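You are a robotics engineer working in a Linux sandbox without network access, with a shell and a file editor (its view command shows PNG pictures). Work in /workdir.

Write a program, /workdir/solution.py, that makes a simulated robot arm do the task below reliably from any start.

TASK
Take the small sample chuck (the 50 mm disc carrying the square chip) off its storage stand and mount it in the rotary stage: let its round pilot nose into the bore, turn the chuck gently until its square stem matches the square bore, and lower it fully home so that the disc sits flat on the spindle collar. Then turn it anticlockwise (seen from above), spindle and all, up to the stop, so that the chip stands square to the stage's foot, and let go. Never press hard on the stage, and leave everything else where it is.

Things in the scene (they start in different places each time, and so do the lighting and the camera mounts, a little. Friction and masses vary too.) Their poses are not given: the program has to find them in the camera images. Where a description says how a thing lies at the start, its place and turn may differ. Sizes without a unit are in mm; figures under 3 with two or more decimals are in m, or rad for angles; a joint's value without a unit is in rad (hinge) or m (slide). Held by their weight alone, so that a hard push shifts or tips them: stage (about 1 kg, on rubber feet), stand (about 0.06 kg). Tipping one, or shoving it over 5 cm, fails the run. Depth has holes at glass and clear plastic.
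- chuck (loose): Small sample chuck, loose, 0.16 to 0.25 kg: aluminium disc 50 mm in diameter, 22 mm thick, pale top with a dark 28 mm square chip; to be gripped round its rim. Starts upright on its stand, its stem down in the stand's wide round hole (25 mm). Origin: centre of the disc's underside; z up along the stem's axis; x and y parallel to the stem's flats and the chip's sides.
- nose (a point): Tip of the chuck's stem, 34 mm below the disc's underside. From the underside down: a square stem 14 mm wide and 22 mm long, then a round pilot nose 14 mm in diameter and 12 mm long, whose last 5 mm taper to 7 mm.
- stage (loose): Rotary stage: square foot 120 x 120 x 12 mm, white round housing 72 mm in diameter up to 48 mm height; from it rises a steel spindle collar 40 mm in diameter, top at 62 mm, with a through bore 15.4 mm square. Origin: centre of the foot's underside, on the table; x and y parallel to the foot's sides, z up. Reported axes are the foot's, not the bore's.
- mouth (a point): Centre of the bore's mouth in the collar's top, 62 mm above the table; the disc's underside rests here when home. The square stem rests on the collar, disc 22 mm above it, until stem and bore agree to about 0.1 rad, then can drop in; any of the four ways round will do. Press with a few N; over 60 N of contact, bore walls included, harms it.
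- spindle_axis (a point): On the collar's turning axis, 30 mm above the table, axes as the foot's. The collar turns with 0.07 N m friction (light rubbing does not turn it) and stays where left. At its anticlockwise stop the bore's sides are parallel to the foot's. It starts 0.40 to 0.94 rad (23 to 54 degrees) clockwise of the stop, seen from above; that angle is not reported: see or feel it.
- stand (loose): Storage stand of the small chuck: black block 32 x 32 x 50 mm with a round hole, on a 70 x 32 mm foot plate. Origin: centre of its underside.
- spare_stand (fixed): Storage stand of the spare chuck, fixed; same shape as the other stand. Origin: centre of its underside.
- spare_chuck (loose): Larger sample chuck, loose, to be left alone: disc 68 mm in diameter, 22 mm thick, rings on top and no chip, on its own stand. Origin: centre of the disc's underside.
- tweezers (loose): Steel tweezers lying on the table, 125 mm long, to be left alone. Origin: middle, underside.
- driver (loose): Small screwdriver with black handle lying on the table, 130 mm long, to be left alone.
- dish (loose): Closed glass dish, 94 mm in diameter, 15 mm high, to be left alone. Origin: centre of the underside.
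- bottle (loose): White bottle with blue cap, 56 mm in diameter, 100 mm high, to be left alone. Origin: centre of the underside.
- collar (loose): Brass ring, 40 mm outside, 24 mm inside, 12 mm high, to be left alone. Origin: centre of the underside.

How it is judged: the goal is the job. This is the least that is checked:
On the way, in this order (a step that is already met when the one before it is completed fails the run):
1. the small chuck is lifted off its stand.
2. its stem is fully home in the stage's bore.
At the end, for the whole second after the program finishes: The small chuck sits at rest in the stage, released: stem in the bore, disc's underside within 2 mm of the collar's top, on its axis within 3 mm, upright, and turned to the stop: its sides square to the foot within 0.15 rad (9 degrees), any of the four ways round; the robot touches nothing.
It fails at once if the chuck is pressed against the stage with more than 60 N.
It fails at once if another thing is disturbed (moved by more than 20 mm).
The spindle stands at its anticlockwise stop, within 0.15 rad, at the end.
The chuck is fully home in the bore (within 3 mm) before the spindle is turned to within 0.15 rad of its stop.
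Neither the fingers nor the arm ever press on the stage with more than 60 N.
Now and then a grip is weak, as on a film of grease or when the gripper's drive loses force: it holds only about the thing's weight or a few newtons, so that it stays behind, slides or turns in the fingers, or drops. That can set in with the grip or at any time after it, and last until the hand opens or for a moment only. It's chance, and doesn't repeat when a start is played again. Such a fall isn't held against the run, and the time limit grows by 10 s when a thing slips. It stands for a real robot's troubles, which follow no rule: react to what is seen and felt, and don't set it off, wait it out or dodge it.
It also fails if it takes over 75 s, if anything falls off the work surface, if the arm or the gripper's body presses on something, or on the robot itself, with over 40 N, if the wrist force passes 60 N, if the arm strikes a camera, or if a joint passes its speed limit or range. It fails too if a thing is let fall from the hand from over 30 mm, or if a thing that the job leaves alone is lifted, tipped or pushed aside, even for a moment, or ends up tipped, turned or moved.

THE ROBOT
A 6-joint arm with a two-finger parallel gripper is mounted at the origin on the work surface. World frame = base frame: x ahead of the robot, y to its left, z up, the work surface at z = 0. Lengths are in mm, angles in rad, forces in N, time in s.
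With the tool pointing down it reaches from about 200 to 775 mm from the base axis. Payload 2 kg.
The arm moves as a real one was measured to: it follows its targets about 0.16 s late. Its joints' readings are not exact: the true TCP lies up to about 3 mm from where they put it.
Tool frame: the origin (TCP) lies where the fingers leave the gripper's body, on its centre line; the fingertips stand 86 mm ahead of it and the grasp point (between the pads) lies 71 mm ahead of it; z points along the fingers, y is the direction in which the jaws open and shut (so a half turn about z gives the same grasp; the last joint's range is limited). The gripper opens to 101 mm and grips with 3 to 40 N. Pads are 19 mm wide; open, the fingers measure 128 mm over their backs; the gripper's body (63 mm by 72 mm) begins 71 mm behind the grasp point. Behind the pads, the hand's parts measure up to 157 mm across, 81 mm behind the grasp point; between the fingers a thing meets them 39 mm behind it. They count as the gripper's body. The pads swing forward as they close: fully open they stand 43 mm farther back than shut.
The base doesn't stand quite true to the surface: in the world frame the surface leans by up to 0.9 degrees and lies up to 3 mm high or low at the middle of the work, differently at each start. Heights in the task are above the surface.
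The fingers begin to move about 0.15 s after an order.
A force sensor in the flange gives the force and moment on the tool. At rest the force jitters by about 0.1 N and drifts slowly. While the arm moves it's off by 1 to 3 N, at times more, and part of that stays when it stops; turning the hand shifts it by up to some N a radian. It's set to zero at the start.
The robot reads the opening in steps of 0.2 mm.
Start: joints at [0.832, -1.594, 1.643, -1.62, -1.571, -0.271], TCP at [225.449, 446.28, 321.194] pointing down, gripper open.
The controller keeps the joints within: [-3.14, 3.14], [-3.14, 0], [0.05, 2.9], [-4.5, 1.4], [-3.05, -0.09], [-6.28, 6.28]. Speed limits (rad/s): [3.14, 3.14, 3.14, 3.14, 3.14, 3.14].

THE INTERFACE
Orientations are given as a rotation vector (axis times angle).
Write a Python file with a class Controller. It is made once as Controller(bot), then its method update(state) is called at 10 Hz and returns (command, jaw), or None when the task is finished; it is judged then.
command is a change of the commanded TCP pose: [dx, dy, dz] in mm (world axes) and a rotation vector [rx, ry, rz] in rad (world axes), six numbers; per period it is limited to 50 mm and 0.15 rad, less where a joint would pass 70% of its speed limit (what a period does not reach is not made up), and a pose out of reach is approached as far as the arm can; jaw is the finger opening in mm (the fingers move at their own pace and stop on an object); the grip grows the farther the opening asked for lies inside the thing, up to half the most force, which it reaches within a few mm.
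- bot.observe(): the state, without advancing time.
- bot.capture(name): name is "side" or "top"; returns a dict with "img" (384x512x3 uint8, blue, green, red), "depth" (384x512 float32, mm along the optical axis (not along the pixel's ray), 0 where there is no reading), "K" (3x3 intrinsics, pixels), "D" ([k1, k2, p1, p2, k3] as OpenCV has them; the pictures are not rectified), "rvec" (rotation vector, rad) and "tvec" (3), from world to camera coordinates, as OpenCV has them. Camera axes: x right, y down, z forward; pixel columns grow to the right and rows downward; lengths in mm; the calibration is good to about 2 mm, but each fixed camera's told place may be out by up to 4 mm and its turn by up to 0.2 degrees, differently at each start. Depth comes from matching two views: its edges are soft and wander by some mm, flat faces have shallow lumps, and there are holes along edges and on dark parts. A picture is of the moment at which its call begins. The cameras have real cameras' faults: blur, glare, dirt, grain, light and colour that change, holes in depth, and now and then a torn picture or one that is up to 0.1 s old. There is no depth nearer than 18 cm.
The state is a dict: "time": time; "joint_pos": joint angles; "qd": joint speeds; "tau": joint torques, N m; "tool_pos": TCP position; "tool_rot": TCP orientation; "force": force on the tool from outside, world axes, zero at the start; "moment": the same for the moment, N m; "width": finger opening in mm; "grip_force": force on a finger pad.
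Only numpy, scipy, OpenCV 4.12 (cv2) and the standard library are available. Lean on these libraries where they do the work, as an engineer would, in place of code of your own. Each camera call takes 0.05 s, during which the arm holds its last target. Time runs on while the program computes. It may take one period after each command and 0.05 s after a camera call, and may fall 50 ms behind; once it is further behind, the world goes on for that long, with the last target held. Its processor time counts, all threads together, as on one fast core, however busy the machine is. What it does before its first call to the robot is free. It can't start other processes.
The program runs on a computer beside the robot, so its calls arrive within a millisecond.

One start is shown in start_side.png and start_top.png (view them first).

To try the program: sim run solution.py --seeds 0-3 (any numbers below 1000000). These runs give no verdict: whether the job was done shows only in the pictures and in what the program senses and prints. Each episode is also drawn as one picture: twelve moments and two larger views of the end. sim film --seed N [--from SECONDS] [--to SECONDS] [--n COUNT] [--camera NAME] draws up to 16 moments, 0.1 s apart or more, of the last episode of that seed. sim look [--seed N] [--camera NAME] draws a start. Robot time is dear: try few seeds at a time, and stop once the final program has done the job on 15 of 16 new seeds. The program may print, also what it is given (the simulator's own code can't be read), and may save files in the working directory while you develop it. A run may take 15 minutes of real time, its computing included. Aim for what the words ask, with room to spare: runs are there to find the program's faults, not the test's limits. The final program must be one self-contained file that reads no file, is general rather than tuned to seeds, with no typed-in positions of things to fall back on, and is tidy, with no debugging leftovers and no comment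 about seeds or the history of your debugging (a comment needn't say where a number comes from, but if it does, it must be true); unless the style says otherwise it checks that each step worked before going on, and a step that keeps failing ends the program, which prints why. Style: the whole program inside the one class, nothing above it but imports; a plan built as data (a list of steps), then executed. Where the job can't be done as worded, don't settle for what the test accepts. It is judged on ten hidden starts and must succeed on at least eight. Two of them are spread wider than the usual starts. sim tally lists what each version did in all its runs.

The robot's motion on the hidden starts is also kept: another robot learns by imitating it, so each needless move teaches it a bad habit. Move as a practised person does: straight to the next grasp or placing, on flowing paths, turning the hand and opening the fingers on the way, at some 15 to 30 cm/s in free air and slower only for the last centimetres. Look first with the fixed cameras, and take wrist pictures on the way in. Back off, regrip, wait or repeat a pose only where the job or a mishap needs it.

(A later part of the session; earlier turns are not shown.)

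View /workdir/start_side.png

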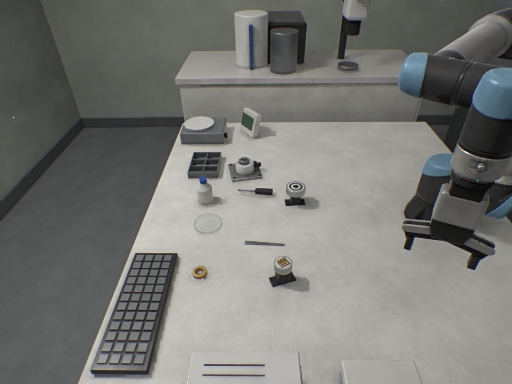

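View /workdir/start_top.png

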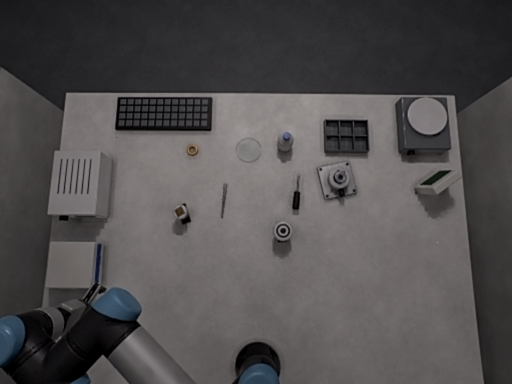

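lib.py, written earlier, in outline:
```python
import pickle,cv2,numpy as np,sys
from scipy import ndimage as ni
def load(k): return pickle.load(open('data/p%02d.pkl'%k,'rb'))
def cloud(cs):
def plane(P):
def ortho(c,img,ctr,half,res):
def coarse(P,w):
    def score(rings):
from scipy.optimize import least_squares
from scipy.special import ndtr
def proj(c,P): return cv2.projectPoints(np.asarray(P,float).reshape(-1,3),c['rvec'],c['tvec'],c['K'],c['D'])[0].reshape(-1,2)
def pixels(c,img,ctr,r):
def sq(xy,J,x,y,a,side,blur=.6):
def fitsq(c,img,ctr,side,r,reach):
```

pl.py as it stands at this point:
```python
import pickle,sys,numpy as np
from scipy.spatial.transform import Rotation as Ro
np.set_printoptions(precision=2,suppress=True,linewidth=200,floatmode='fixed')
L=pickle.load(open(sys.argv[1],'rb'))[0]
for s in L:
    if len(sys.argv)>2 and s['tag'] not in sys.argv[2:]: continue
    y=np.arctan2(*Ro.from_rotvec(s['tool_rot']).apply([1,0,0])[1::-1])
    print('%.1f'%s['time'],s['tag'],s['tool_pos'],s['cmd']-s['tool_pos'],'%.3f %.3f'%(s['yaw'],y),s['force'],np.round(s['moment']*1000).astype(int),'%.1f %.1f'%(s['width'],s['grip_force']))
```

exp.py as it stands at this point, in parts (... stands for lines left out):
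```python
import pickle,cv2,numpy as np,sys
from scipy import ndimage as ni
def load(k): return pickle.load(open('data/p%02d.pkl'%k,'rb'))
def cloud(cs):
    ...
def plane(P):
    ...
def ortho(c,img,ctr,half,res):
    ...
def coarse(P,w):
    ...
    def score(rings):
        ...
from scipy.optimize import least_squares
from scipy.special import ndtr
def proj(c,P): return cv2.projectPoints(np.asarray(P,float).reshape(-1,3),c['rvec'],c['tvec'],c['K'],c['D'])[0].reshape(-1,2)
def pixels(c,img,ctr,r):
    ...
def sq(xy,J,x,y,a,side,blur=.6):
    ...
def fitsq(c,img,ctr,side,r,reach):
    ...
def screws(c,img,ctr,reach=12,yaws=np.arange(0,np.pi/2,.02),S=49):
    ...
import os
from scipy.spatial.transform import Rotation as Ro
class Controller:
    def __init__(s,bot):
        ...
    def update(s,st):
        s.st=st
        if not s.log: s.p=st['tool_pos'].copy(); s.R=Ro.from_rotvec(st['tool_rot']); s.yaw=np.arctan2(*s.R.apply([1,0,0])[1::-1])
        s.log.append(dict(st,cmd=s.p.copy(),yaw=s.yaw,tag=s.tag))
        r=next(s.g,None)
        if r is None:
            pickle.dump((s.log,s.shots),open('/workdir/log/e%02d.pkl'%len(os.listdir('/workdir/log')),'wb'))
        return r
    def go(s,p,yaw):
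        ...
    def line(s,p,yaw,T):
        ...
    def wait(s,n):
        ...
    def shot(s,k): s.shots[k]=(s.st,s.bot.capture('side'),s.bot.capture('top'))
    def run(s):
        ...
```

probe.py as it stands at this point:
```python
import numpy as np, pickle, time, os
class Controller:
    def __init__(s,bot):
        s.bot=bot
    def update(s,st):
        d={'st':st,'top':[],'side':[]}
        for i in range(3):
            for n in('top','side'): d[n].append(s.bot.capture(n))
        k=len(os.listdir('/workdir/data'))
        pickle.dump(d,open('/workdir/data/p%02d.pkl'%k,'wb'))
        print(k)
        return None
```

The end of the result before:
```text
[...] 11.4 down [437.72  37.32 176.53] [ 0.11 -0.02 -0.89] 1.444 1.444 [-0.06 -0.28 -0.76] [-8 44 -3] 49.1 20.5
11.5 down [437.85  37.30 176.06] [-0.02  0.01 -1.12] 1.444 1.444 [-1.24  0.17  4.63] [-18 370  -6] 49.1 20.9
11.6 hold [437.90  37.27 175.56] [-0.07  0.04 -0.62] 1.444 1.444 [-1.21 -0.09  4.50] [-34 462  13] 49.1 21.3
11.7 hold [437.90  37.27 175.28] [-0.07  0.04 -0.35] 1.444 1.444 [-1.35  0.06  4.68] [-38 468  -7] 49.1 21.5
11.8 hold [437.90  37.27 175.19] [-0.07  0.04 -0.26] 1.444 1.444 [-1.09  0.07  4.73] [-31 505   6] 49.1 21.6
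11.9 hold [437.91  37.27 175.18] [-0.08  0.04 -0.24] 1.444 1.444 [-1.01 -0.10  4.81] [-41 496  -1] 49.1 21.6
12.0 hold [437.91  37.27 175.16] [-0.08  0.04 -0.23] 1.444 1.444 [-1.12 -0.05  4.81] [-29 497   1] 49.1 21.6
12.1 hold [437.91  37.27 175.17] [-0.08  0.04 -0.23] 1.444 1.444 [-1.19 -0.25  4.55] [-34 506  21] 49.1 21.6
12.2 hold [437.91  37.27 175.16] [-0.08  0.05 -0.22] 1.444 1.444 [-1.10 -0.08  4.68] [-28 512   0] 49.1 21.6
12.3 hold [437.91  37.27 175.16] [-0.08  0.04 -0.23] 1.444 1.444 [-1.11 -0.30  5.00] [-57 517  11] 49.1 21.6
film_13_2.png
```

```bash
cd /workdir; cat > sh.py <<'E'
from lib import *
L,S=pickle.load(open(sys.argv[1],'rb'))
o=[]
for k,(st,sd,tp) in S.items():
    if k=='0':continue
    r=[]
    for c in(sd,tp):
        u=proj(c,st['tool_pos']-[0,0,55])[0]
        r.append(cv2.resize(cv2.getRectSubPix(c['img'],(64,64),tuple(u)),None,fx=5,fy=5,interpolation=cv2.INTER_CUBIC))
    o.append(np.vstack(r))
cv2.imwrite('o.png',np.hstack(o))
E
python3 sh.py log/e00.pkl
```

View /workdir/o.png

View /workdir/pics/film_13_2.png

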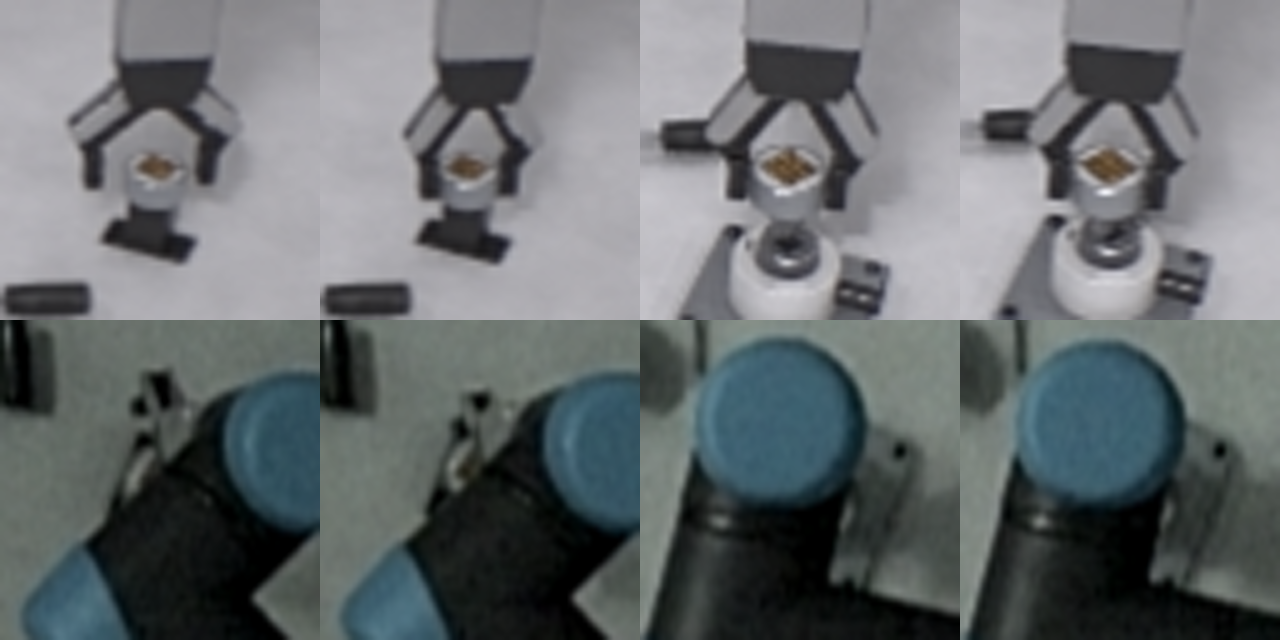

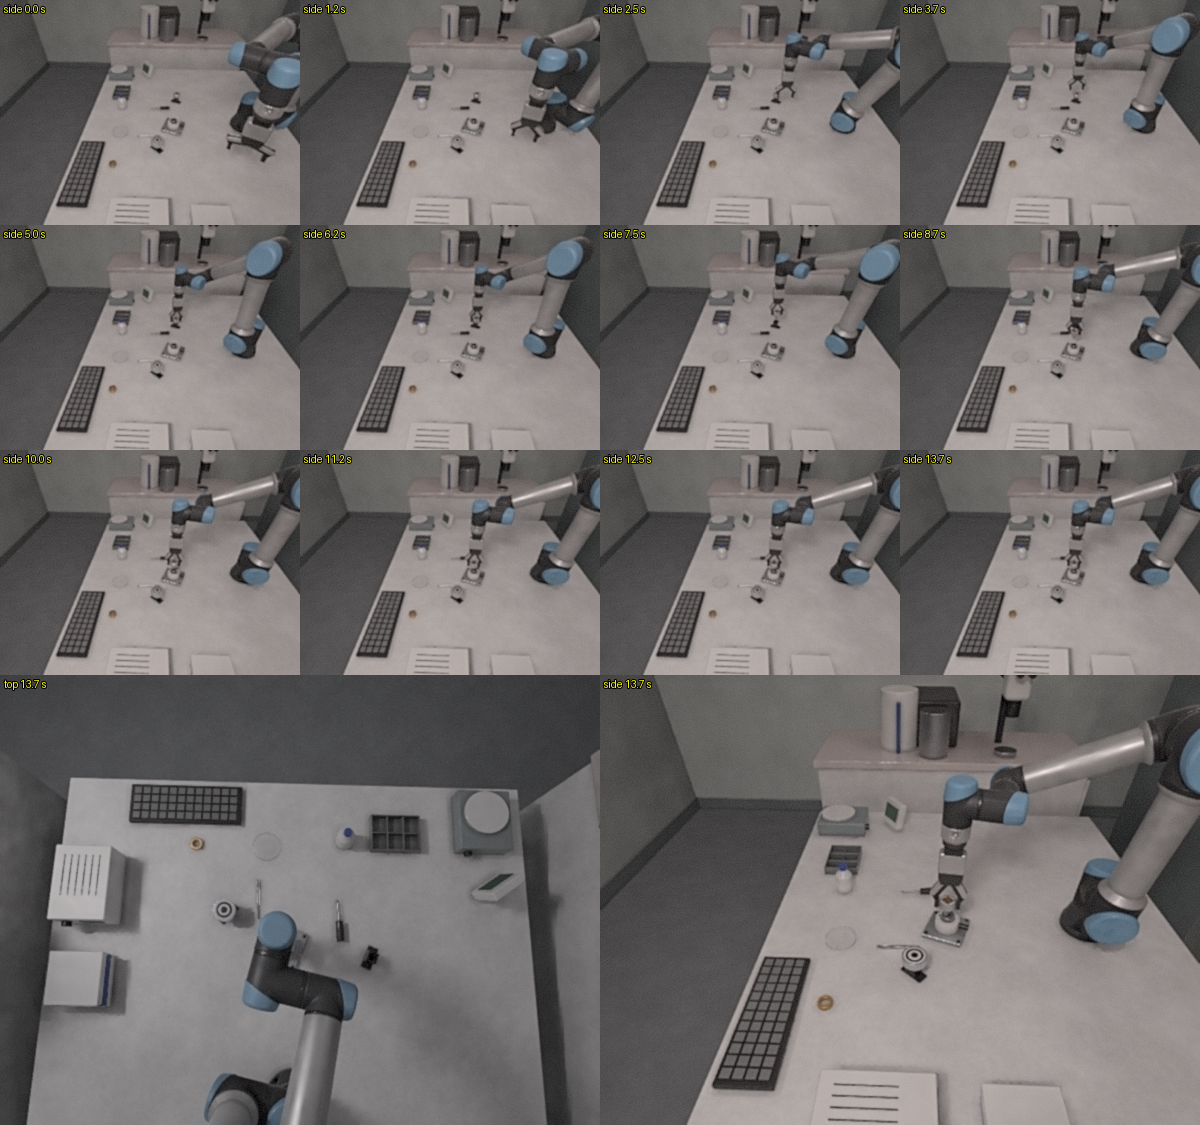

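```bash
cd /workdir; cat > solution.py <<'E'
import cv2
import numpy as np
from scipy import ndimage
from scipy.optimize import least_squares
from scipy.spatial.transform import Rotation
from scipy.special import ndtr


class Controller:
    """Moves the small chuck from its stand into the rotary stage and turns it to the stop.

    The plan is a list of steps. A step is a generator that yields one command per period and
    returns None when it has worked, or else the name of a fault, whose remedy replaces the rest
    of the plan. Lengths are in mm, angles in rad, forces in N, torques in N m.
    """

    DT = 0.1
    QUARTER = np.pi / 2

    # Sizes of the things.
    STAND_TOP, DISC, CHIP = 50.0, 22.5, 28.0       # DISC: from the underside to the chip's face
    STEM, NOSE, TAPER = 22.0, 34.0, 5.0
    COLLAR_TOP, BORE = 62.0, 15.4
    SCREW_TOP, SCREW_RADIUS = 13.0, 50.0 * 2 ** 0.5
    BORE_LAG = (0.40, 0.94)                        # how far the bore starts short of the stop

    # The hand.
    CHIP_DEPTH = 57.5                              # from the TCP to the chip's face when gripping
    NOSE_LEVER = 0.29                              # from the force sensor to the nose, m
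    JAW_OPEN, JAW_SHUT = 74.0, 42.0
    SPEED, ACCEL, TURN_SPEED = 300.0, 800.0, 1.2
    PRESS, STOP_TORQUE = 5.0, 0.17

    # The height map that covers the arm's reach.
    MAP_ORIGIN, MAP_SHAPE, CELL = np.array([100.0, -700.0]), (190, 350), 4.0

    PLAN = ["survey", "reach", "grip", "carry", "aim", "enter", "key", "seat", "turn",
            "release", "inspect"]
    REMEDIES = {}
    TRIES = 3

    def __init__(self, bot):
        self.bot = bot
        self.state = bot.observe()
        self.pos = np.array(self.state["tool_pos"], float)
        self.rot = Rotation.from_rotvec(self.state["tool_rot"])
        self.yaw = self.heading(self.rot)
        self.jaw = self.state["width"]
        self.commands = self.execute(list(self.PLAN))

    def update(self, state):
        self.state = state
        return next(self.commands, None)

    def execute(self, plan):
        faults = []
        while plan:
            self.step = plan.pop(0)
            fault = yield from getattr(self, self.step)()
            if fault:
                faults.append(fault)
                print(f"{self.state['time']:.1f} s, {self.step}: {fault}")
                if fault not in self.REMEDIES or faults.count(fault) > self.TRIES:
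                    print(f"Giving up: {fault}")
                    return
                plan = list(self.REMEDIES[fault])
        print("The chuck is home and turned to the stop.")

    # ---------------------------------------------------------------- steps

    def survey(self):
        """Find the table, the stage and the chuck with both fixed cameras."""
        views = {name: self.look(name, 2) for name in ("top", "side")}
        self.sightings, self.planes, self.fit = [], {}, None
        self.eyes = {name: view["eye"] for name, view in views.items()}
        clouds = {name: self.cloud(view) for name, view in views.items()}
        self.planes = {name: self.fit_plane(cloud) for name, cloud in clouds.items()}
        self.heights = self.height_map(clouds["top"], self.planes["top"])
        self.table = np.r_[self.planes["top"][:2], 0.0]
        stage_xy, stage_score = self.match_rings([(10, 18, 50, 68), (22, 32, 38, 58), (44, 58, 5, 22)])
        chuck_xy, chuck_score = self.match_rings([(0, 22, 62, 84), (29, 38, -20, 50)])
        if min(stage_score, chuck_score) < 0.75:
            return "things not found"
        foot, self.foot_yaw = self.find_foot(views["top"], stage_xy)
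        chip, self.chip_yaw, match = self.find_square(
            views["top"], self.above(chuck_xy, self.STAND_TOP + self.DISC), self.CHIP, 22, 8)
        if foot is None or match < 0.8:
            return "things not found"
        self.sightings += [("top", "foot", foot, None), ("top", "chip", chip, None)]
        side_foot, _ = self.find_foot(views["side"], foot[:2], self.foot_yaw)
        side_chip, _, match = self.find_square(views["side"], chip, self.CHIP, 22, 18)
        if side_foot is not None:
            self.sightings.append(("side", "foot", side_foot, None))
        if match > 0.75:
            self.sightings.append(("side", "chip", side_chip, None))
        self.bore_yaw = self.find_bore([(views["top"], foot), (views["side"], side_foot)])
        self.grasp_pose = None
        self.adjust(foot[:2], chip[:2])
        return
        yield

    def reach(self):
        """Go to the chuck, the hand turned so that the side camera sees between the fingers."""
        self.twist = self.wrap(self.bore_yaw - self.chip_yaw)
        yaw = self.choose_yaw(self.chip, self.twist)
        target = self.chip + self.up * self.CHIP_DEPTH
        self.jaw = self.JAW_OPEN
        yield from self.glide([(target + self.up * 60, yaw), (target, yaw)])

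    def grip(self):
        self.jaw = self.JAW_SHUT
        for _ in range(12):
            yield self.move()
            if self.state["grip_force"] > 10:
                break
        yield self.move()
        if not self.holding():
            return "chuck not in the hand"
        self.grasp_pose = self.pose()
        self.chip_turn = self.chip_yaw - self.yaw
        self.adjust()
        self.see_held(self.look("side", 1), "pick")

    def carry(self):
        start = self.pos
        yaw = self.yaw + self.wrap(self.bore_yaw - self.yaw - self.chip_turn)
        hover = self.tcp_for(self.NOSE + 10, yaw)
        clear = self.highest_between(self.chip[:2], self.mouth[:2]) + 24
        rise = clear - (self.STAND_TOP - self.NOSE)
        fall = clear - (self.COLLAR_TOP + 10)
        path = [(start + self.up * rise, self.yaw), (hover + self.up * fall, yaw), (hover, yaw)]
        for command in self.glide(path):
            yield command
            if not self.holding():
                return "chuck not in the hand"

    def aim(self):
        """Measure the held chuck against the stage in one picture."""
        yield self.move()
        yield self.move()
        if not self.see_held(self.look("side", 2), "place"):
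            print("not seen")
        self.zero = self.wrench()
        self.shift = np.zeros(3)
        self.level = self.NOSE + 3
        yaw = self.yaw + self.wrap(self.bore_yaw - self.yaw - self.chip_turn)
        yield from self.glide([(self.tcp_for(self.level, yaw), yaw)])

    def enter(self):
        """Lower the nose into the bore, giving way sideways to its taper."""
        for _ in range(60):
            yield self.comply(8.0 if self.level > self.NOSE - self.TAPER else 14.0)
            if self.level < self.STEM + 3:
                return
        return "nose not in the bore"

    def key(self):
        """Rest the stem on the collar and turn until it goes in."""
        ticks, rate = 0, 0.25
        for _ in range(120):
            pressing = self.load()[2] > 0.6 * self.PRESS
            ticks = ticks + 1 if pressing else 0
            lag = self.wrap(self.foot_yaw - self.yaw - self.chip_turn - 0.67) + 0.67
            if lag < 0.35:
                rate = -0.25
            yield self.comply(6.0, rate if ticks > 1 else 0.0)
            if self.level < self.STEM - 4:
                return
        return "stem not in the bore"

    def seat(self):
        ticks = 0
        for _ in range(60):
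            yield self.comply(np.clip(5 * (self.level - 1.5), 6.0, 25.0), press=1.5 * self.PRESS)
            ticks = ticks + 1 if self.load()[2] > self.PRESS else 0
            if ticks > 2 and self.level < 4:
                return
            if self.level < -5:
                break
        return "not home"

    def turn(self):
        left = self.wrap(self.foot_yaw - self.yaw - self.chip_turn - 0.67) + 0.67
        stop = self.yaw + left
        rate = 0.0
        while self.yaw < stop + 0.3:
            rate = min(rate + 0.2, np.clip(3 * (stop - self.yaw), 0.15, 0.7))
            yield self.comply(2.0, rate, press=3.0)
            if -self.load()[5] > self.STOP_TORQUE:
                print("stop", self.yaw - stop)
                return
        return "no stop"

    def release(self):
        self.jaw = self.JAW_OPEN
        self.yaw = self.pose()[1]
        for _ in range(15):
            yield self.move()
            if self.state["width"] > 58:
                break
        yield from self.glide([(self.pos + self.up * 60, self.yaw)])

    def inspect(self):
        view = self.look("side", 2)
        home = self.mouth + self.up * self.DISC
        chip, yaw, match = self.find_square(view, self.apparent("side", home), self.CHIP, 22, 8)
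        print("final", chip - self.apparent("side", home), self.wrap(yaw - self.foot_yaw), match)
        return
        yield

    # ---------------------------------------------------------------- motion and touch

    @staticmethod
    def heading(rot):
        x, y, _ = rot.apply([1.0, 0.0, 0.0])
        return np.arctan2(y, x)

    @staticmethod
    def wrap(angle, period=QUARTER):
        return (angle + period / 2) % period - period / 2

    def pose(self):
        """The TCP's position and yaw as the joints report them."""
        yaw = self.heading(Rotation.from_rotvec(self.state["tool_rot"]))
        return np.array(self.state["tool_pos"]), self.yaw + self.wrap(yaw - self.yaw, 2 * np.pi)

    def move(self, pos=None, yaw=None):
        """The command that takes the hand to a position and yaw, square to the table."""
        pos = self.pos if pos is None else pos
        self.yaw = self.yaw if yaw is None else yaw
        lean = Rotation.from_rotvec(np.cross([0.0, 0.0, 1.0], self.up))
        rot = lean * Rotation.from_euler("ZX", [self.yaw, np.pi])
        command = np.r_[pos - self.pos, (rot * self.rot.inv()).as_rotvec()]
        self.pos, self.rot = pos, rot
        return command, self.jaw

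    def glide(self, waypoints, overlap=0.4):
        """Pass (position, yaw) waypoints in smooth strokes that overlap to round the corners."""
        points = np.array([np.r_[pos, yaw] for pos, yaw in [(self.pos, self.yaw), *waypoints]])
        strokes = np.diff(points, axis=0)
        length = np.linalg.norm(strokes[:, :3], axis=1)
        spans = np.max([1.5 * length / self.SPEED, np.sqrt(6 * length / self.ACCEL),
                        1.5 * abs(strokes[:, 3]) / self.TURN_SPEED], axis=0).clip(0.3)
        shared = np.minimum(overlap, 0.8 * np.minimum(spans[:-1], spans[1:]))
        starts = np.r_[0.0, np.cumsum(spans[:-1] - shared)]
        total = starts[-1] + spans[-1]
        for t in np.linspace(0, total, int(np.ceil(total / self.DT)) + 1)[1:]:
            u = np.clip((t - starts) / spans, 0, 1)
            point = points[0] + (u * u * (3 - 2 * u)) @ strokes
            yield self.move(point[:3], point[3])

    def holding(self):
        return 46 < self.state["width"] < 54

    def wrench(self):
        return np.r_[self.state["force"], self.state["moment"]]

    def load(self):
        """Contact force and moment; the sideways force comes from the moment, which is quieter."""
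        load = self.wrench() - self.zero
        load[:2] = np.array([-load[4], load[3]]) / self.NOSE_LEVER
        return load

    def tcp_for(self, level, yaw):
        """Where the TCP holds the chuck on the spindle's axis, its disc `level` above the collar."""
        held = Rotation.from_euler("z", yaw).apply(self.offset) - self.up * self.CHIP_DEPTH
        return self.mouth + self.up * (level + self.DISC) - held - self.arm_error

    def comply(self, speed, rate=0.0, press=PRESS):
        """One period of lowering and turning that yields to the contact forces."""
        load = self.load()
        side = np.linalg.norm(load[:2])
        if side > 0.5:
            self.shift[:2] += load[:2] / side * min(0.12 * (side - 0.5), 0.5)
        if load[2] < 0.5 * press:
            self.level -= speed * self.DT
        else:
            reached = self.level + (self.pose()[0] - self.pos) @ self.up
            self.level = max(self.level, reached - 0.6)
            self.level += np.clip(0.025 * (load[2] - press), -speed * self.DT, 1.0)
        yaw = self.yaw + rate * self.DT
        return self.move(self.tcp_for(self.level, yaw) + self.shift, yaw)

    def choose_yaw(self, chip, twist):
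        """A grasp that is open to the side camera here and at the stage, and clear of neighbours."""
        def facing(point):
            x, y = self.eyes["side"][:2] - point[:2]
            return self.yaw + self.wrap(np.arctan2(y, x) - self.yaw, np.pi)

        yaws = facing(chip) + np.linspace(-self.QUARTER, self.QUARTER, 61)
        cost = (yaws - facing(chip)) ** 2 + 2 * (yaws + twist - facing(self.mouth)) ** 2
        cells = self.cells(self.heights > self.STAND_TOP - 8) - chip[:2]
        cells = cells[np.abs(np.linalg.norm(cells, axis=1) - 60) < 22]
        for i, yaw in enumerate(yaws):
            local = cells @ np.array([[np.cos(yaw), -np.sin(yaw)], [np.sin(yaw), np.cos(yaw)]])
            cost[i] += 0.5 * np.sum((abs(local[:, 0]) < 18) & (abs(local[:, 1]) < 62))
        return yaws[cost.argmin()]

    def highest_between(self, start, end):
        """The height to clear on the straight way between two places."""
        tall = self.heights > self.COLLAR_TOP
        cells, way = self.cells(tall) - start, end - start
        along = np.clip(cells @ way / (way @ way), 0, 1)
        near = np.linalg.norm(cells - np.outer(along, way), axis=1) < 40
        near &= np.linalg.norm(cells, axis=1) > 36
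        return min(self.heights[tall][near].max(initial=self.COLLAR_TOP), 110.0)

    # ---------------------------------------------------------------- estimation

    def above(self, xy, height, table=None):
        """The point `height` above the table (slope in x, slope in y, height at x = 500)."""
        table = self.table if table is None else table
        return np.r_[xy[:2], table @ [xy[0] - 500, xy[1], 1] + height]

    def apparent(self, camera, point, error=None):
        """Where a camera that is not quite at its told pose puts a point."""
        error = self.camera_errors[camera] if error is None else error
        return point + error[:3] + np.cross(error[3:], point - self.eyes[camera])

    def adjust(self, foot_xy=None, chip_xy=None):
        """Fit the places of the things and the errors of cameras and arm to all sightings."""
        camera = [2.3] * 3 + [0.0017] * 3
        spread = {"top": camera, "side": camera, "table": [0.01, 0.01, 1.8], "foot": [50.0] * 2,
                  "chip": [50.0] * 2, "offset": [5.0, 0.3, 5.0], "pick": [1.3] * 3, "drift": [0.8] * 3}
        scale = np.concatenate(list(spread.values()))
        cuts = np.cumsum([len(s) for s in spread.values()])[:-1]
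        if foot_xy is not None:
            self.guess = {"foot": foot_xy, "chip": chip_xy}

        def unpack(x):
            v = dict(zip(spread, np.split(x * scale, cuts)))
            v["up"] = np.r_[-v["table"][:2], 1.0]
            for name, height in (("foot", self.SCREW_TOP), ("chip", self.STAND_TOP + self.DISC)):
                v[name] = self.above(self.guess[name] + v[name], height, v["table"])
            v["place"] = v["pick"] + v["drift"]
            return v

        def held(v, where, pose):
            (x, y, z), c, s = v["offset"], np.cos(pose[1]), np.sin(pose[1])
            return pose[0] + v[where] + [c * x - s * y, s * x + c * y, z] - v["up"] * self.CHIP_DEPTH

        def residuals(x):
            v = unpack(x)
            rows = [x]
            for name, plane in self.planes.items():
                slope = v["table"][:2] + [-v[name][4], v[name][3]]
                rows += [(slope - plane[:2]) / 0.0015, [(v["table"][2] + v[name][2] - plane[2]) / 3.5]]
            for name, what, seen, pose in self.sightings:
                point = v[what] if pose is None else held(v, what, pose)
                miss = self.apparent(name, point, v[name]) - seen
                ray = seen - self.eyes[name]
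                rows.append((miss - ray * (miss @ ray) / (ray @ ray)) / 0.45)
            if self.grasp_pose:
                # Closing the jaws moves the chuck only along their own direction.
                miss, yaw = held(v, "pick", self.grasp_pose) - v["chip"], self.grasp_pose[1]
                rows.append([(miss[0] * np.cos(yaw) + miss[1] * np.sin(yaw)) / 0.6, miss[2] / 0.4])
            return np.concatenate(rows)

        start = np.zeros(len(scale))
        slopes = np.array([residuals(step) for step in np.eye(len(scale)) * 0.01]).T
        base = residuals(start)
        x = np.linalg.lstsq((slopes - base[:, None]) / 0.01, -base, rcond=None)[0]
        v = unpack(x)
        self.chi = residuals(x) @ residuals(x)
        self.table, self.up, self.chip = v["table"], v["up"], v["chip"]
        self.mouth = v["foot"] + self.up * (self.COLLAR_TOP - self.SCREW_TOP)
        self.offset, self.arm_error = v["offset"], v["place"]
        self.camera_errors = {name: v[name] for name in self.eyes}

    def see_held(self, view, where):
        """Find the chip between the fingers and add that sighting to the fit."""
        pos, yaw = pose = self.pose()
        chip = pos + self.arm_error + Rotation.from_euler("z", yaw).apply(self.offset)
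        guess = self.apparent("side", chip - self.up * self.CHIP_DEPTH)
        seen, chip_yaw, match = self.find_square(view, guess, self.CHIP, 22, 10)
        print(where, (seen - guess).round(1), round(match, 2), round(self.wrap(chip_yaw - yaw - self.chip_turn), 3))
        if match < 0.75:
            return False
        self.sightings.append(("side", where, seen, pose))
        self.adjust()
        print("  offset", self.offset.round(1), "arm", self.arm_error.round(1), "chi", round(self.chi, 1))
        return True

    # ---------------------------------------------------------------- vision

    def look(self, name, count):
        """Several pictures from one camera, merged."""
        shots = [self.bot.capture(name) for _ in range(count)]
        view = dict(shots[-1])
        view["img"] = np.mean([shot["img"] for shot in shots], axis=0, dtype=np.float32)
        view["depths"] = [shot["depth"] for shot in shots]
        view["R"] = cv2.Rodrigues(view["rvec"])[0]
        view["eye"] = -view["R"].T @ view["tvec"]
        return view

    @staticmethod
    def project(view, points):
        local = np.reshape(points, (-1, 3)) @ view["R"].T + view["tvec"]
        return cv2.projectPoints(local, np.zeros(3), np.zeros(3), view["K"], view["D"])[0][:, 0]

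    @staticmethod
    def cloud(view):
        count = np.count_nonzero(view["depths"], axis=0)
        rows, cols = np.nonzero(count)
        depth = np.sum(view["depths"], axis=0)[rows, cols] / count[rows, cols]
        rays = cv2.undistortPoints(np.c_[cols, rows].astype(np.float32)[:, None], view["K"], view["D"])
        return np.c_[rays[:, 0] * depth[:, None], depth] @ view["R"] + view["eye"]

    @staticmethod
    def fit_plane(cloud):
        x, y, z = cloud.T
        near = (abs(x - 500) < 260) & (abs(y) < 500) & (abs(z) < 25)
        rows, z = np.c_[x[near] - 500, y[near], np.ones(near.sum())], z[near]
        keep = np.ones(len(z), bool)
        for band in (10, 6, 5, 5):
            plane = np.linalg.lstsq(rows[keep], z[keep], rcond=None)[0]
            keep = abs(rows @ plane - z) < band
        return plane

    def height_map(self, cloud, plane):
        cell = np.floor((cloud[:, :2] - self.MAP_ORIGIN) / self.CELL).astype(int)
        inside = np.all((cell >= 0) & (cell < self.MAP_SHAPE), axis=1)
        height = cloud[:, 2] - (cloud[:, :2] - [500, 0]) @ plane[:2] - plane[2]
        heights = np.full(self.MAP_SHAPE, -np.inf)
        np.maximum.at(heights, tuple(cell[inside].T), height[inside])
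        nearest = ndimage.distance_transform_edt(np.isinf(heights), return_distances=False,
                                                 return_indices=True)
        return heights[tuple(nearest)]

    def cells(self, mask):
        return self.MAP_ORIGIN + (np.argwhere(mask) + 0.5) * self.CELL

    def match_rings(self, rings):
        """Best place in the height map for a round profile of (radius from, to, height from, to)."""
        radius = np.hypot(*np.mgrid[-15:16, -15:16]) * self.CELL
        score = 0
        for inner, outer, low, high in rings:
            ring = ((radius >= inner) & (radius < outer)).astype(np.float32)
            band = ((self.heights > low) & (self.heights < high)).astype(np.float32)
            score = score + cv2.filter2D(band, -1, ring / ring.sum()) / len(rings)
        return self.cells(score == score.max())[0], score.max()

    def overhead(self, view, image, centre, half):
        """The level plane through `centre` as seen from above at 1 mm a pixel; rows run along y."""
        y, x = np.mgrid[-half:half:21j, -half:half:21j]
        coarse = self.project(view, np.dstack([x, y, 0 * x]) + centre).reshape(21, 21, 2)
        y, x = np.mgrid[0:20:(2 * half + 1) * 1j, 0:20:(2 * half + 1) * 1j].astype(np.float32)
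        pixels = cv2.remap(coarse.astype(np.float32), x, y, cv2.INTER_LINEAR)
        return cv2.remap(image, pixels, None, cv2.INTER_CUBIC)

    def patch(self, view, image, centre, radius):
        """The pixels round `centre`: their places on its level, their values, and mm per pixel."""
        middle, *ends = self.project(view, centre + np.eye(3, k=-1))
        to_pixels = (ends - middle).T
        n = int(radius * abs(to_pixels).sum(axis=1).max()) + 2
        pixels = np.mgrid[-n:n + 1, -n:n + 1].reshape(2, -1).T + middle.round().astype(int)
        to_mm = np.linalg.inv(to_pixels)
        xy = (pixels - middle) @ to_mm.T
        keep = np.hypot(*xy.T) < radius
        cols, rows = np.clip(pixels[keep], 0, np.array(image.shape[::-1]) - 1).T
        return xy[keep], image[rows, cols].astype(float), to_mm

    @staticmethod
    def square(xy, to_mm, yaw, side):
        """A square about the origin, blurred as the camera blurs it."""
        turn = np.array([[np.cos(yaw), np.sin(yaw)], [-np.sin(yaw), np.cos(yaw)]])
        local, blur = xy @ turn.T, 0.6 * np.linalg.norm(turn @ to_mm, axis=1)
        return (ndtr((side / 2 - local) / blur) - ndtr((-side / 2 - local) / blur)).prod(axis=-1)

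    def find_square(self, view, guess, side, radius, reach):
        """Centre, yaw and match of a dark square on a paler disc, within `reach` of the guess."""
        blue = np.ascontiguousarray(view["img"][..., 0])
        image = self.overhead(view, blue, guess, radius + reach)
        grid = np.dstack(np.mgrid[-radius:radius + 1, -radius:radius + 1][::-1])
        disc = (np.linalg.norm(grid, axis=2) <= radius).astype(np.float32)
        found = []
        for yaw in np.arange(8) * self.QUARTER / 8:
            template = -self.square(grid, 3 * np.eye(2), yaw, side).astype(np.float32)
            scores = cv2.matchTemplate(image, template, cv2.TM_CCOEFF_NORMED, mask=disc)
            _, score, _, place = cv2.minMaxLoc(np.nan_to_num(scores, posinf=0, neginf=0))
            found.append((score, place, yaw))
        _, (x, y), yaw = max(found)
        centre = guess + [x - reach, y - reach, 0]
        xy, values, to_mm = self.patch(view, blue, centre, radius)
        values = (values - values.mean()) / (values.std() + 1e-6)
        fit = least_squares(lambda p: p[3] - p[4] * self.square(xy - p[:2], to_mm, p[2], side) - values,
                            [0, 0, yaw, 1, 2], loss="soft_l1", f_scale=0.3,
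                            x_scale=[1, 1, 0.1, 0.1, 0.1], max_nfev=15)
        match = np.sqrt(max(0.0, 1 - np.mean(fit.fun ** 2))) if fit.x[4] > 0.1 else 0.0
        return centre + [*fit.x[:2], 0], fit.x[2], match

    def find_foot(self, view, xy, yaw=None):
        """Centre and yaw of the stage's foot from its four black screws; a known yaw is kept."""
        reach, half = 16, 100
        centre, grey = self.above(xy, self.SCREW_TOP), view["img"].mean(axis=2)
        image = np.log(self.overhead(view, grey, centre, half).clip(0) + 10)
        spots = np.sqrt(cv2.morphologyEx(cv2.GaussianBlur(image, (0, 0), 1.5), cv2.MORPH_BLACKHAT,
                                         cv2.getStructuringElement(cv2.MORPH_ELLIPSE, (17, 17))))

        def screws(angle):
            angles = angle + (np.arange(4) + 0.5) * self.QUARTER
            return self.SCREW_RADIUS * np.c_[np.cos(angles), np.sin(angles)]

        found = []
        for angle in np.arange(0, self.QUARTER, 0.02) if yaw is None else [yaw]:
            scores = sum(spots[y - reach:y + reach + 1, x - reach:x + reach + 1]
                         for x, y in screws(angle).round().astype(int) + half)
            _, score, _, place = cv2.minMaxLoc(scores)
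            found.append((score, place, angle))
        _, (x, y), angle = max(found)
        centre = centre + [x - reach, y - reach, 0]
        seen = np.array([screw + self.find_spot(view, grey, centre + [*screw, 0]) for screw in screws(angle)])
        good = np.isfinite(seen[:, 0])
        if good.sum() < (3 if yaw is None else 2):
            return None, None
        fit = least_squares(lambda p: (p[:2] + screws(p[2] if yaw is None else yaw) - seen)[good].ravel(),
                            [0, 0, angle], loss="soft_l1", f_scale=0.5)
        return centre + [*fit.x[:2], 0], fit.x[2]

    def find_spot(self, view, grey, centre):
        """How far a small dark spot lies from `centre`; not a number if there is none."""
        xy, values, to_mm = self.patch(view, grey, centre, 9)
        values = values / (np.median(values) + 1e-6)
        shape = np.linalg.inv(0.3 * to_mm @ to_mm.T + 4 * np.eye(2))

        def residuals(p):
            return p[2] - p[3] * np.exp(-0.5 * np.sum((xy - p[:2]) @ shape * (xy - p[:2]), axis=1)) - values

        x = least_squares(residuals, [0, 0, 1, 0.7], loss="soft_l1", f_scale=0.1, max_nfev=12).x
        return x[:2] if np.hypot(*x[:2]) < 4 and x[3] > 0.4 * x[2] else np.full(2, np.nan)

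    def find_bore(self, feet):
        """The bore's yaw from (view, foot) pairs, each counting by its sharpness and match."""
        middle = np.mean(self.BORE_LAG)
        lags, weights = [middle], [1 / 0.16 ** 2]
        for view, foot in feet:
            if foot is not None:
                mouth = foot + [0, 0, self.COLLAR_TOP - self.SCREW_TOP]
                _, yaw, match = self.find_square(view, mouth, self.BORE, 14, 2)
                ray = mouth - view["eye"]
                pixel = ray @ ray / abs(ray[2]) / view["K"][0, 0]
                lags.append(middle + self.wrap(self.foot_yaw - yaw - middle))
                weights.append(1 / ((1.01 - match ** 2) * (0.009 * pixel ** 2) ** 2))
        print("bore", np.round(lags, 2), np.round(weights))
        return self.foot_yaw - np.clip(np.average(lags, weights=weights), *self.BORE_LAG)
E
cat > dbg.txt <<'E'


import pickle, os
Base=Controller
class Rec:
    def __init__(s,bot): s.bot=bot; s.shots=[]; s.c=None
    def observe(s): return s.bot.observe()
    def capture(s,n):
        c=s.bot.capture(n); s.shots.append((s.c.step,n,s.c.state,c)); return c
class Controller(Base):
    def __init__(s,bot):
        s.rec=Rec(bot); s.rec.c=s; super().__init__(s.rec); s.log=[]; s.step=''
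        s.name='/workdir/log/e%02d.pkl'%len(os.listdir('/workdir/log')); print(s.name)
    def update(s,st):
        s.log.append(dict(st,cmd=s.pos.copy(),yaw=s.yaw,tag=s.step,level=getattr(s,'level',0),shift=np.array(getattr(s,'shift',np.zeros(3))),load=s.load() if hasattr(s,'zero') else np.zeros(6)))
        if hasattr(s,'zero'): s.state=st; s.log[-1]['load']=s.load()
        r=None
        try: r=super().update(st)
        finally:
            if r is None: pickle.dump((s.log,s.rec.shots),open(s.name,'wb'))
        if r is None: print('shift',getattr(s,'shift',0),'level',getattr(s,'level',0))
        return r
E
cat > off.py <<'E'
import pickle,time,numpy as np,solution
np.set_printoptions(precision=2,suppress=True,linewidth=200)
class B:
    def __init__(s,d): s.d=d;s.i={'top':0,'side':0}
    def observe(s): return s.d['st']
    def capture(s,n): s.i[n]+=1; return s.d[n][(s.i[n]-1)%3]
for k in range(12):
    b=B(pickle.load(open('data/p%02d.pkl'%k,'rb'))); c=solution.Controller(b); t=time.process_time(); r=list(c.survey())
    print(k,'%.2f'%(time.process_time()-t),c.chip,c.mouth,c.table*[57,57,1],len(c.sightings),round(c.chi,1),c.highest_between(c.chip[:2],c.mouth[:2]))
E
OMP_NUM_THREADS=1 OPENBLAS_NUM_THREADS=1 python3 off.py
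```

```text
bore [0.67 0.76 0.23] [ 39. 262.  12.]
0 0.18 [447.74 106.08  74.49] [ 497.81 -193.42   61.08] [-0.09  0.54  0.91] 4 4.1 66.4242742196029
bore [0.67 0.54 0.33] [ 39. 380.  18.]
1 0.17 [429.87 345.4   73.6 ] [ 467.18 -340.16   61.85] [-0.79  0.06 -0.24] 4 6.2 63.57529969663389
bore [0.67 0.55 0.5 ] [ 39. 883. 139.]
2 0.17 [ 401.36 -233.22   69.46] [437.31  34.77  61.99] [ 0.31  0.6  -0.05] 4 5.6 63.731465866308184
bore [0.67 0.55 0.87] [ 39. 368.  17.]
3 0.17 [456.72 258.62  71.44] [ 528.38 -337.94   61.67] [ 0.81  0.03 -0.57] 4 4.3 80.86712349006731
bore [0.67 0.49 0.48] [  39. 1063. 1034.]
4 0.17 [559.53  -3.61  71.39] [453.67 366.08  66.37] [-0.06  0.83 -1.  ] 4 7.4 62.81859894478277
bore [0.67 0.48 0.29] [  39. 1068.   31.]
5 0.17 [ 492.38 -171.23   72.42] [669.28 -53.13  59.94] [-0.57 -0.11 -0.48] 4 4.7 64.69009052703235
bore [0.67 0.81 0.87] [ 39. 439. 208.]
6 0.17 [632.25 -39.07  72.63] [524.53 217.48  63.16] [-0.51  0.01  1.33] 4 4.4 66.10875733200706
bore [0.67 0.44 0.45] [ 39. 372.  39.]
7 0.19 [582.54  84.73  73.89] [ 515.6  -333.27   58.26] [ 0.49  0.62 -0.25] 4 3.4 65.26812111094462
bore [0.67 0.44 0.53] [ 39. 229. 987.]
8 0.18 [ 503.62 -298.06   73.31] [529.84 291.68  61.47] [-0.33 -0.11  0.23] 4 3.3 78.63593904146028
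bore [0.67 0.48 0.4 ] [ 39. 362.  94.]
9 0.18 [501.55 -56.17  71.48] [ 529.08 -226.37   61.39] [-0.59 -0.23 -1.23] 4 5.9 62.212354083796534
bore [0.67 0.9  0.76] [ 39. 246. 324.]
10 0.18 [ 405.98 -151.75   72.22] [535.49 187.9   60.58] [ 0.26 -0.29 -0.63] 4 10.1 65.74113221875703
bore [0.67 0.53 0.45] [ 39. 231.  44.]
11 0.18 [562.41 -65.81  71.88] [ 549.29 -200.8    60.5 ] [-0.66  0.44  0.61] 4 6.5 62.0
```

```bash
cd /workdir; cat > pl.py <<'E'
import pickle,sys,numpy as np
from scipy.spatial.transform import Rotation as Ro
np.set_printoptions(precision=1,suppress=True,linewidth=200,floatmode='fixed')
L=pickle.load(open('log/e%02d.pkl'%int(sys.argv[1]),'rb'))[0]
for s in L:
    if len(sys.argv)>2 and s['tag'] not in sys.argv[2:]: continue
    y=np.arctan2(*Ro.from_rotvec(s['tool_rot']).apply([1,0,0])[1::-1]); l=s['load']
    print('%.1f'%s['time'],s['tag'],'z%.1f L%.1f %.2f'%(s['tool_pos'][2],s['level'],(s['cmd']-s['tool_pos'])[2]),s['shift'][:2],'%.2f'%y,l[:3] if l.any() else s['force'],int(l[5]*1000),'%.1f %.0f'%(s['width'],s['grip_force']))
E
cat solution.py dbg.txt > dev.py; sim run dev.py --seeds 0-3; python3 pl.py 1 enter key seat turn release;  python3 pl.py 3 enter key seat turn release
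```

```text
seed 0: ran (15.22 s, 0.17 s of it while the program computed)
  peaks (forces smoothed over 0.04 s; joint_speed as a share of its limit): {'wrist_N': 5.54, 'joint_speed': 0.34}
  printed:
    /workdir/log/e01.pkl
    bore [0.67 0.76 0.24] [ 39. 261.  12.]
    pick [1.6 0.4 0. ] 0.94 0.017
      offset [-0.  -0.  -0.3] arm [ 0.4  0.1 -0. ] chi 4.4
    place [-0.1  2.3  0. ] 0.92 0.028
      offset [-0.6 -0.  -0.6] arm [ 0.4  0.3 -0.5] chi 5.6
    stop 0.19509667899459604
    final [ 0.29949245 -0.08130949  0.        ] 0.08171424045617592 0.9443347009855303
    The chuck is home and turned to the stop.
    shift [-0.74656764  0.39492228  0.        ] level -0.1355737409747195
seed 1: ran (15.93 s, 0.18 s of it while the program computed)
  peaks (forces smoothed over 0.04 s; joint_speed as a share of its limit): {'wrist_N': 9.54, 'joint_speed': 0.34}
  printed:
    /workdir/log/e01.pkl
    bore [0.67 0.53 0.39] [ 39. 387.  19.]
    pick [-0.7 -1.8  0. ] 0.73 0.003
    place [-2.7  7.5  0. ] 0.92 -0.018
      offset [-2.3  0.1 -1.7] arm [-0.8  0.6 -0.9] chi 12.1
    stop 0.14481529050209319
    final [-1.0915216   2.46671056  0.        ] 0.02520922937614556 0.9521396388684705
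    The chuck is home and turned to the stop.
    shift [-2.65996513  1.45523765  0.        ] level -0.4825260824942619
seed 2: ran (16.22 s, 0.17 s of it while the program computed)
  peaks (forces smoothed over 0.04 s; joint_speed as a share of its limit): {'wrist_N': 17.47, 'joint_speed': 0.35}
  printed:
    /workdir/log/e01.pkl
    bore [0.67 0.53 0.49] [ 39. 876. 136.]
    pick [6.2 0.2 0. ] 0.91 0.003
      offset [-0.  -0.1 -0.3] arm [ 1.5  0.  -0. ] chi 11.2
    place [-1.1  0.9  0. ] 0.91 0.001
      offset [-1.  -0.1 -0.3] arm [ 0.9  0.6 -0.3] chi 12.5
    stop 0.17758439386607439
    final [-0.29250988 -0.37268722  0.        ] 0.07491408532221833 0.8817719136672755
    The chuck is home and turned to the stop.
    shift [-1.00610951  0.41592878  0.        ] level -0.3087236775711343
seed 3: ran (15.92 s, 0.17 s of it while the program computed)
  peaks (forces smoothed over 0.04 s; joint_speed as a share of its limit): {'wrist_N': 8.12, 'joint_speed': 0.41}
  printed:
    /workdir/log/e01.pkl
    bore [0.67 0.54 0.21] [ 39. 362.  22.]
    pick [ 0.2 -1.6  0. ] 0.84 -0.036
      offset [-0.7  0.  -0.1] arm [-0.  -0.1 -0. ] chi 6.6
    place [ 0.6 -3.   0. ] 0.94 -0.058
      offset [ 0.1 -0.   0.4] arm [ 0.1 -0.2  0.4] chi 7.6
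    stop 0.17501856146619188
    final [ 0.19027948 -1.64929943  0.        ] 0.03615893562582262 0.9356833996926543
    The chuck is home and turned to the stop.
    shift [ 0.10030572 -1.52434107  0.        ] level -0.3318414372796212
seed 0 drawn, picture: /workdir/pics/film_17_0.png
seed 1 drawn, picture: /workdir/pics/film_17_1.png
seed 2 drawn, picture: /workdir/pics/film_17_2.png
seed 3 drawn, picture: /workdir/pics/film_17_3.png
4 run
7.2 enter z182.1 L36.2 -1.34 [0.0 0.0] 1.26 [ 0.1  0.0 -0.5] 0 49.3 20
7.3 enter z181.0 L35.4 -1.09 [0.0 0.0] 1.26 [-0.0 -0.0 -0.0] 2 49.3 20
7.4 enter z180.2 L34.6 -1.02 [0.0 0.0] 1.26 [-0.0  0.0  0.2] 5 49.3 20
7.5 enter z179.3 L33.8 -1.01 [0.0 0.0] 1.26 [-0.1  0.0 -0.4] 3 49.3 20
7.6 enter z178.5 L33.0 -1.00 [0.0 0.0] 1.26 [-0.0  0.0 -0.2] -5 49.3 20
7.7 enter z177.7 L32.2 -0.99 [0.0 0.0] 1.26 [-0.0  0.0  0.4] -9 49.3 20
7.8 enter z176.9 L31.4 -1.00 [0.0 0.0] 1.26 [0.0 0.0 0.3] -6 49.3 20
7.9 enter z176.1 L30.6 -1.00 [0.0 0.0] 1.26 [0.0 0.1 0.3] 9 49.3 20
8.0 enter z175.3 L29.8 -1.01 [0.0 0.0] 1.26 [-0.0  0.0  0.3] -9 49.3 20
8.1 enter z174.5 L29.0 -1.00 [0.0 0.0] 1.26 [0.0 0.1 0.4] -19 49.3 20
8.2 enter z173.7 L28.2 -1.01 [0.0 0.0] 1.26 [-0.5  0.3  0.3] 8 49.3 20
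8.3 enter z172.9 L26.8 -1.58 [-0.0  0.0] 1.26 [-2.3  1.1  2.5] -24 49.3 21
8.4 enter z171.6 L25.4 -1.68 [-0.2  0.1] 1.26 [-2.9  1.4  0.0] -23 49.3 20
8.5 enter z170.3 L24.0 -1.74 [-0.5  0.3] 1.26 [-2.5  1.2  0.5] -8 49.3 20
8.6 key z169.0 L23.4 -1.07 [-0.8  0.4] 1.26 [-1.5  0.9  0.5] -3 49.3 20
8.7 key z168.1 L22.8 -0.78 [-0.9  0.5] 1.26 [-0.5  0.4 -0.3] -2 49.3 20
8.8 key z167.5 L22.2 -0.73 [-0.9  0.5] 1.26 [-0.0  0.2  0.3] 18 49.3 20
8.9 key z166.8 L21.6 -0.71 [-0.9  0.5] 1.26 [ 0.0  0.1 -0.2] 20 49.3 20
9.0 key z166.2 L21.0 -0.70 [-0.9  0.5] 1.26 [ 0.0  0.1 -0.4] 13 49.3 20
9.1 key z165.6 L20.4 -0.70 [-0.9  0.5] 1.26 [-0.0  0.4  0.0] -8 49.3 20
9.2 key z165.0 L19.8 -0.69 [-0.9  0.5] 1.26 [-0.0  0.6  0.4] -8 49.3 20
9.3 key z164.4 L19.2 -0.69 [-0.9  0.5] 1.26 [-0.1  0.6  0.2] 14 49.3 20
9.4 key z163.8 L18.6 -0.67 [-0.9  0.5] 1.26 [-0.0  0.7 -0.1] 9 49.3 20
9.5 key z163.2 L18.0 -0.68 [-0.9  0.5] 1.26 [-0.1  0.7 -0.0] 0 49.3 20
9.6 key z162.6 L17.4 -0.69 [-0.9  0.5] 1.26 [-0.0  0.7  0.1] 13 49.3 20
9.7 seat z161.9 L14.9 -2.43 [-0.9  0.5] 1.26 [-0.2  0.7  0.9] 3 49.3 20
9.8 seat z160.2 L12.4 -3.22 [-0.9  0.6] 1.26 [-0.1  0.7  0.4] 10 49.3 20
9.9 seat z157.9 L9.9 -3.47 [-0.9  0.6] 1.26 [-0.1  0.5 -0.4] 14 49.3 20
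10.0 seat z155.5 L7.4 -3.54 [-0.9  0.6] 1.26 [-0.0  0.5 -0.3] 1 49.3 20
10.1 seat z153.0 L4.9 -3.55 [-0.9  0.6] 1.26 [0.1 0.5 0.4] 8 49.3 20
10.2 seat z150.6 L3.2 -2.83 [-0.9  0.6] 1.26 [0.1 0.4 0.0] -12 49.3 20
10.3 seat z148.6 L2.4 -1.71 [-0.9  0.6] 1.26 [ 0.1  0.4 -0.5] -6 49.3 20
10.4 seat z147.3 L1.8 -1.02 [-0.9  0.6] 1.26 [0.1 0.4 0.5] 1 49.3 20
10.5 seat z146.5 L1.2 -0.80 [-0.9  0.6] 1.26 [ 0.1  0.4 -0.2] 0 49.3 20
10.6 seat z145.8 L0.6 -0.72 [-0.9  0.6] 1.26 [ 0.1  0.4 -0.5] 9 49.3 20
10.7 seat z145.2 L-0.0 -0.71 [-0.9  0.6] 1.26 [ 0.1  0.4 -0.2] -2 49.3 20
10.8 seat z144.6 L-0.6 -0.70 [-0.9  0.6] 1.26 [ 0.1  0.4 -0.3] 8 49.3 20
10.9 seat z144.1 L-1.2 -0.79 [-0.9  0.6] 1.26 [-1.1  1.6  4.6] -19 49.3 21
11.0 seat z144.0 L-1.1 -0.56 [-1.0  0.7] 1.26 [-3.4  3.6 10.5] -29 49.3 21
11.1 seat z144.0 L-1.1 -0.48 [-1.4  1.1] 1.26 [-2.7  2.9 10.1] 1 49.3 21
11.2 seat z144.0 L-1.0 -0.44 [-1.7  1.4] 1.26 [-0.2  0.5  7.4] 7 49.3 21
11.3 turn z144.0 L-0.9 -0.36 [-1.7  1.4] 1.26 [ 0.8 -0.6  5.8] 12 49.3 21
11.4 turn z144.0 L-0.8 -0.30 [-1.6  1.4] 1.27 [ 0.3 -0.4  5.1] -26 49.3 21
11.5 turn z144.0 L-0.8 -0.26 [-1.6  1.4] 1.30 [-0.0 -0.0  5.3] -28 49.3 21
11.6 turn z144.1 L-0.7 -0.22 [-1.6  1.4] 1.35 [-0.1 -0.0  4.6] -20 49.3 21
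11.7 turn z144.1 L-0.7 -0.18 [-1.6  1.4] 1.41 [-1.5  2.1  5.4] -55 49.3 21
11.8 turn z144.1 L-0.6 -0.13 [-1.8  1.6] 1.48 [-2.1  1.7  6.8] -114 49.3 21
11.9 turn z144.1 L-0.5 -0.06 [-2.0  1.7] 1.55 [-1.9  0.6  5.1] -111 49.3 21
12.0 turn z144.1 L-0.5 -0.04 [-2.1  1.8] 1.61 [-1.0 -0.6  3.0] -96 49.3 21
12.1 turn z144.1 L-0.5 -0.06 [-2.2  1.7] 1.66 [-0.3 -1.4  1.4] -97 49.3 21
12.2 turn z144.1 L-0.7 -0.26 [-2.2  1.6] 1.70 [-0.3 -1.3  2.5] -94 49.3 21
12.3 turn z144.1 L-0.7 -0.23 [-2.3  1.6] 1.73 [-0.9 -0.4  4.1] -116 49.3 21
12.4 turn z144.1 L-0.6 -0.19 [-2.3  1.5] 1.75 [-1.3  0.2  5.4] -102 49.3 21
12.5 turn z144.1 L-0.6 -0.14 [-2.4  1.5] 1.77 [-1.2  0.4  5.2] -124 49.3 21
12.6 turn z144.1 L-0.5 -0.10 [-2.5  1.6] 1.78 [-0.5  0.1  4.8] -118 49.3 21
12.7 turn z144.1 L-0.5 -0.07 [-2.5  1.6] 1.80 [-0.0 -0.4  3.7] -103 49.3 21
12.8 turn z144.1 L-0.5 -0.06 [-2.5  1.6] 1.81 [ 0.1 -0.7  2.2] -96 49.3 21
12.9 turn z144.1 L-0.5 -0.08 [-2.5  1.5] 1.83 [ 0.1 -0.8  2.0] -124 49.3 21
13.0 turn z144.1 L-0.5 -0.11 [-2.5  1.5] 1.84 [-0.2 -0.6  3.0] -118 49.3 21
13.1 turn z144.1 L-0.5 -0.09 [-2.5  1.5] 1.86 [-0.6 -0.3  3.5] -113 49.3 21
13.2 turn z144.1 L-0.5 -0.09 [-2.5  1.5] 1.87 [-0.8 -0.2  3.3] -120 49.3 21
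13.3 turn z144.1 L-0.5 -0.08 [-2.6  1.5] 1.89 [-0.9 -0.2  3.1] -130 49.3 21
13.4 turn z144.1 L-0.5 -0.09 [-2.6  1.5] 1.90 [-0.9 -0.2  3.3] -117 49.3 21
13.5 turn z144.1 L-0.5 -0.07 [-2.7  1.5] 1.92 [-0.7 -0.3  3.1] -209 49.3 21
13.6 release z144.1 L-0.5 -0.08 [-2.7  1.5] 1.93 [-0.5 -0.3  2.2] -265 49.3 21
13.7 release z144.0 L-0.5 0.03 [-2.7  1.5] 1.92 [0.0 0.1 1.5] -50 54.3 0
13.8 release z144.1 L-0.5 0.00 [-2.7  1.5] 1.92 [-0.0  0.1  1.2] -55 67.0 0
13.9 release z144.3 L-0.5 3.06 [-2.7  1.5] 1.92 [0.0 0.0 0.5] -63 73.9 0
14.0 release z146.7 L-0.5 9.29 [-2.7  1.5] 1.92 [0.0 0.0 0.6] -36 73.9 0
14.1 release z152.9 L-0.5 14.82 [-2.7  1.5] 1.92 [0.1 0.1 0.6] -45 73.9 0
14.2 release z162.6 L-0.5 17.87 [-2.7  1.5] 1.92 [0.0 0.1 2.2] -60 73.9 0
14.3 release z174.2 L-0.5 17.95 [-2.7  1.5] 1.92 [0.0 0.1 2.0] -28 73.9 0
14.4 release z185.8 L-0.5 14.90 [-2.7  1.5] 1.92 [0.0 0.0 0.6] -25 73.9 0
14.5 release z195.4 L-0.5 8.68 [-2.7  1.5] 1.92 [0.1 0.1 1.3] -63 74.1 0
Traceback (most recent call last):
  File "/workdir/pl.py", line 4, in <module>
    L=pickle.load(open('log/e%02d.pkl'%int(sys.argv[1]),'rb'))[0]
                  ~~~~^^^^^^^^^^^^^^^^^^^^^^^^^^^^^^^^^^^^^^^
FileNotFoundError: [Errno 2] No such file or directory: 'log/e03.pkl'
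```

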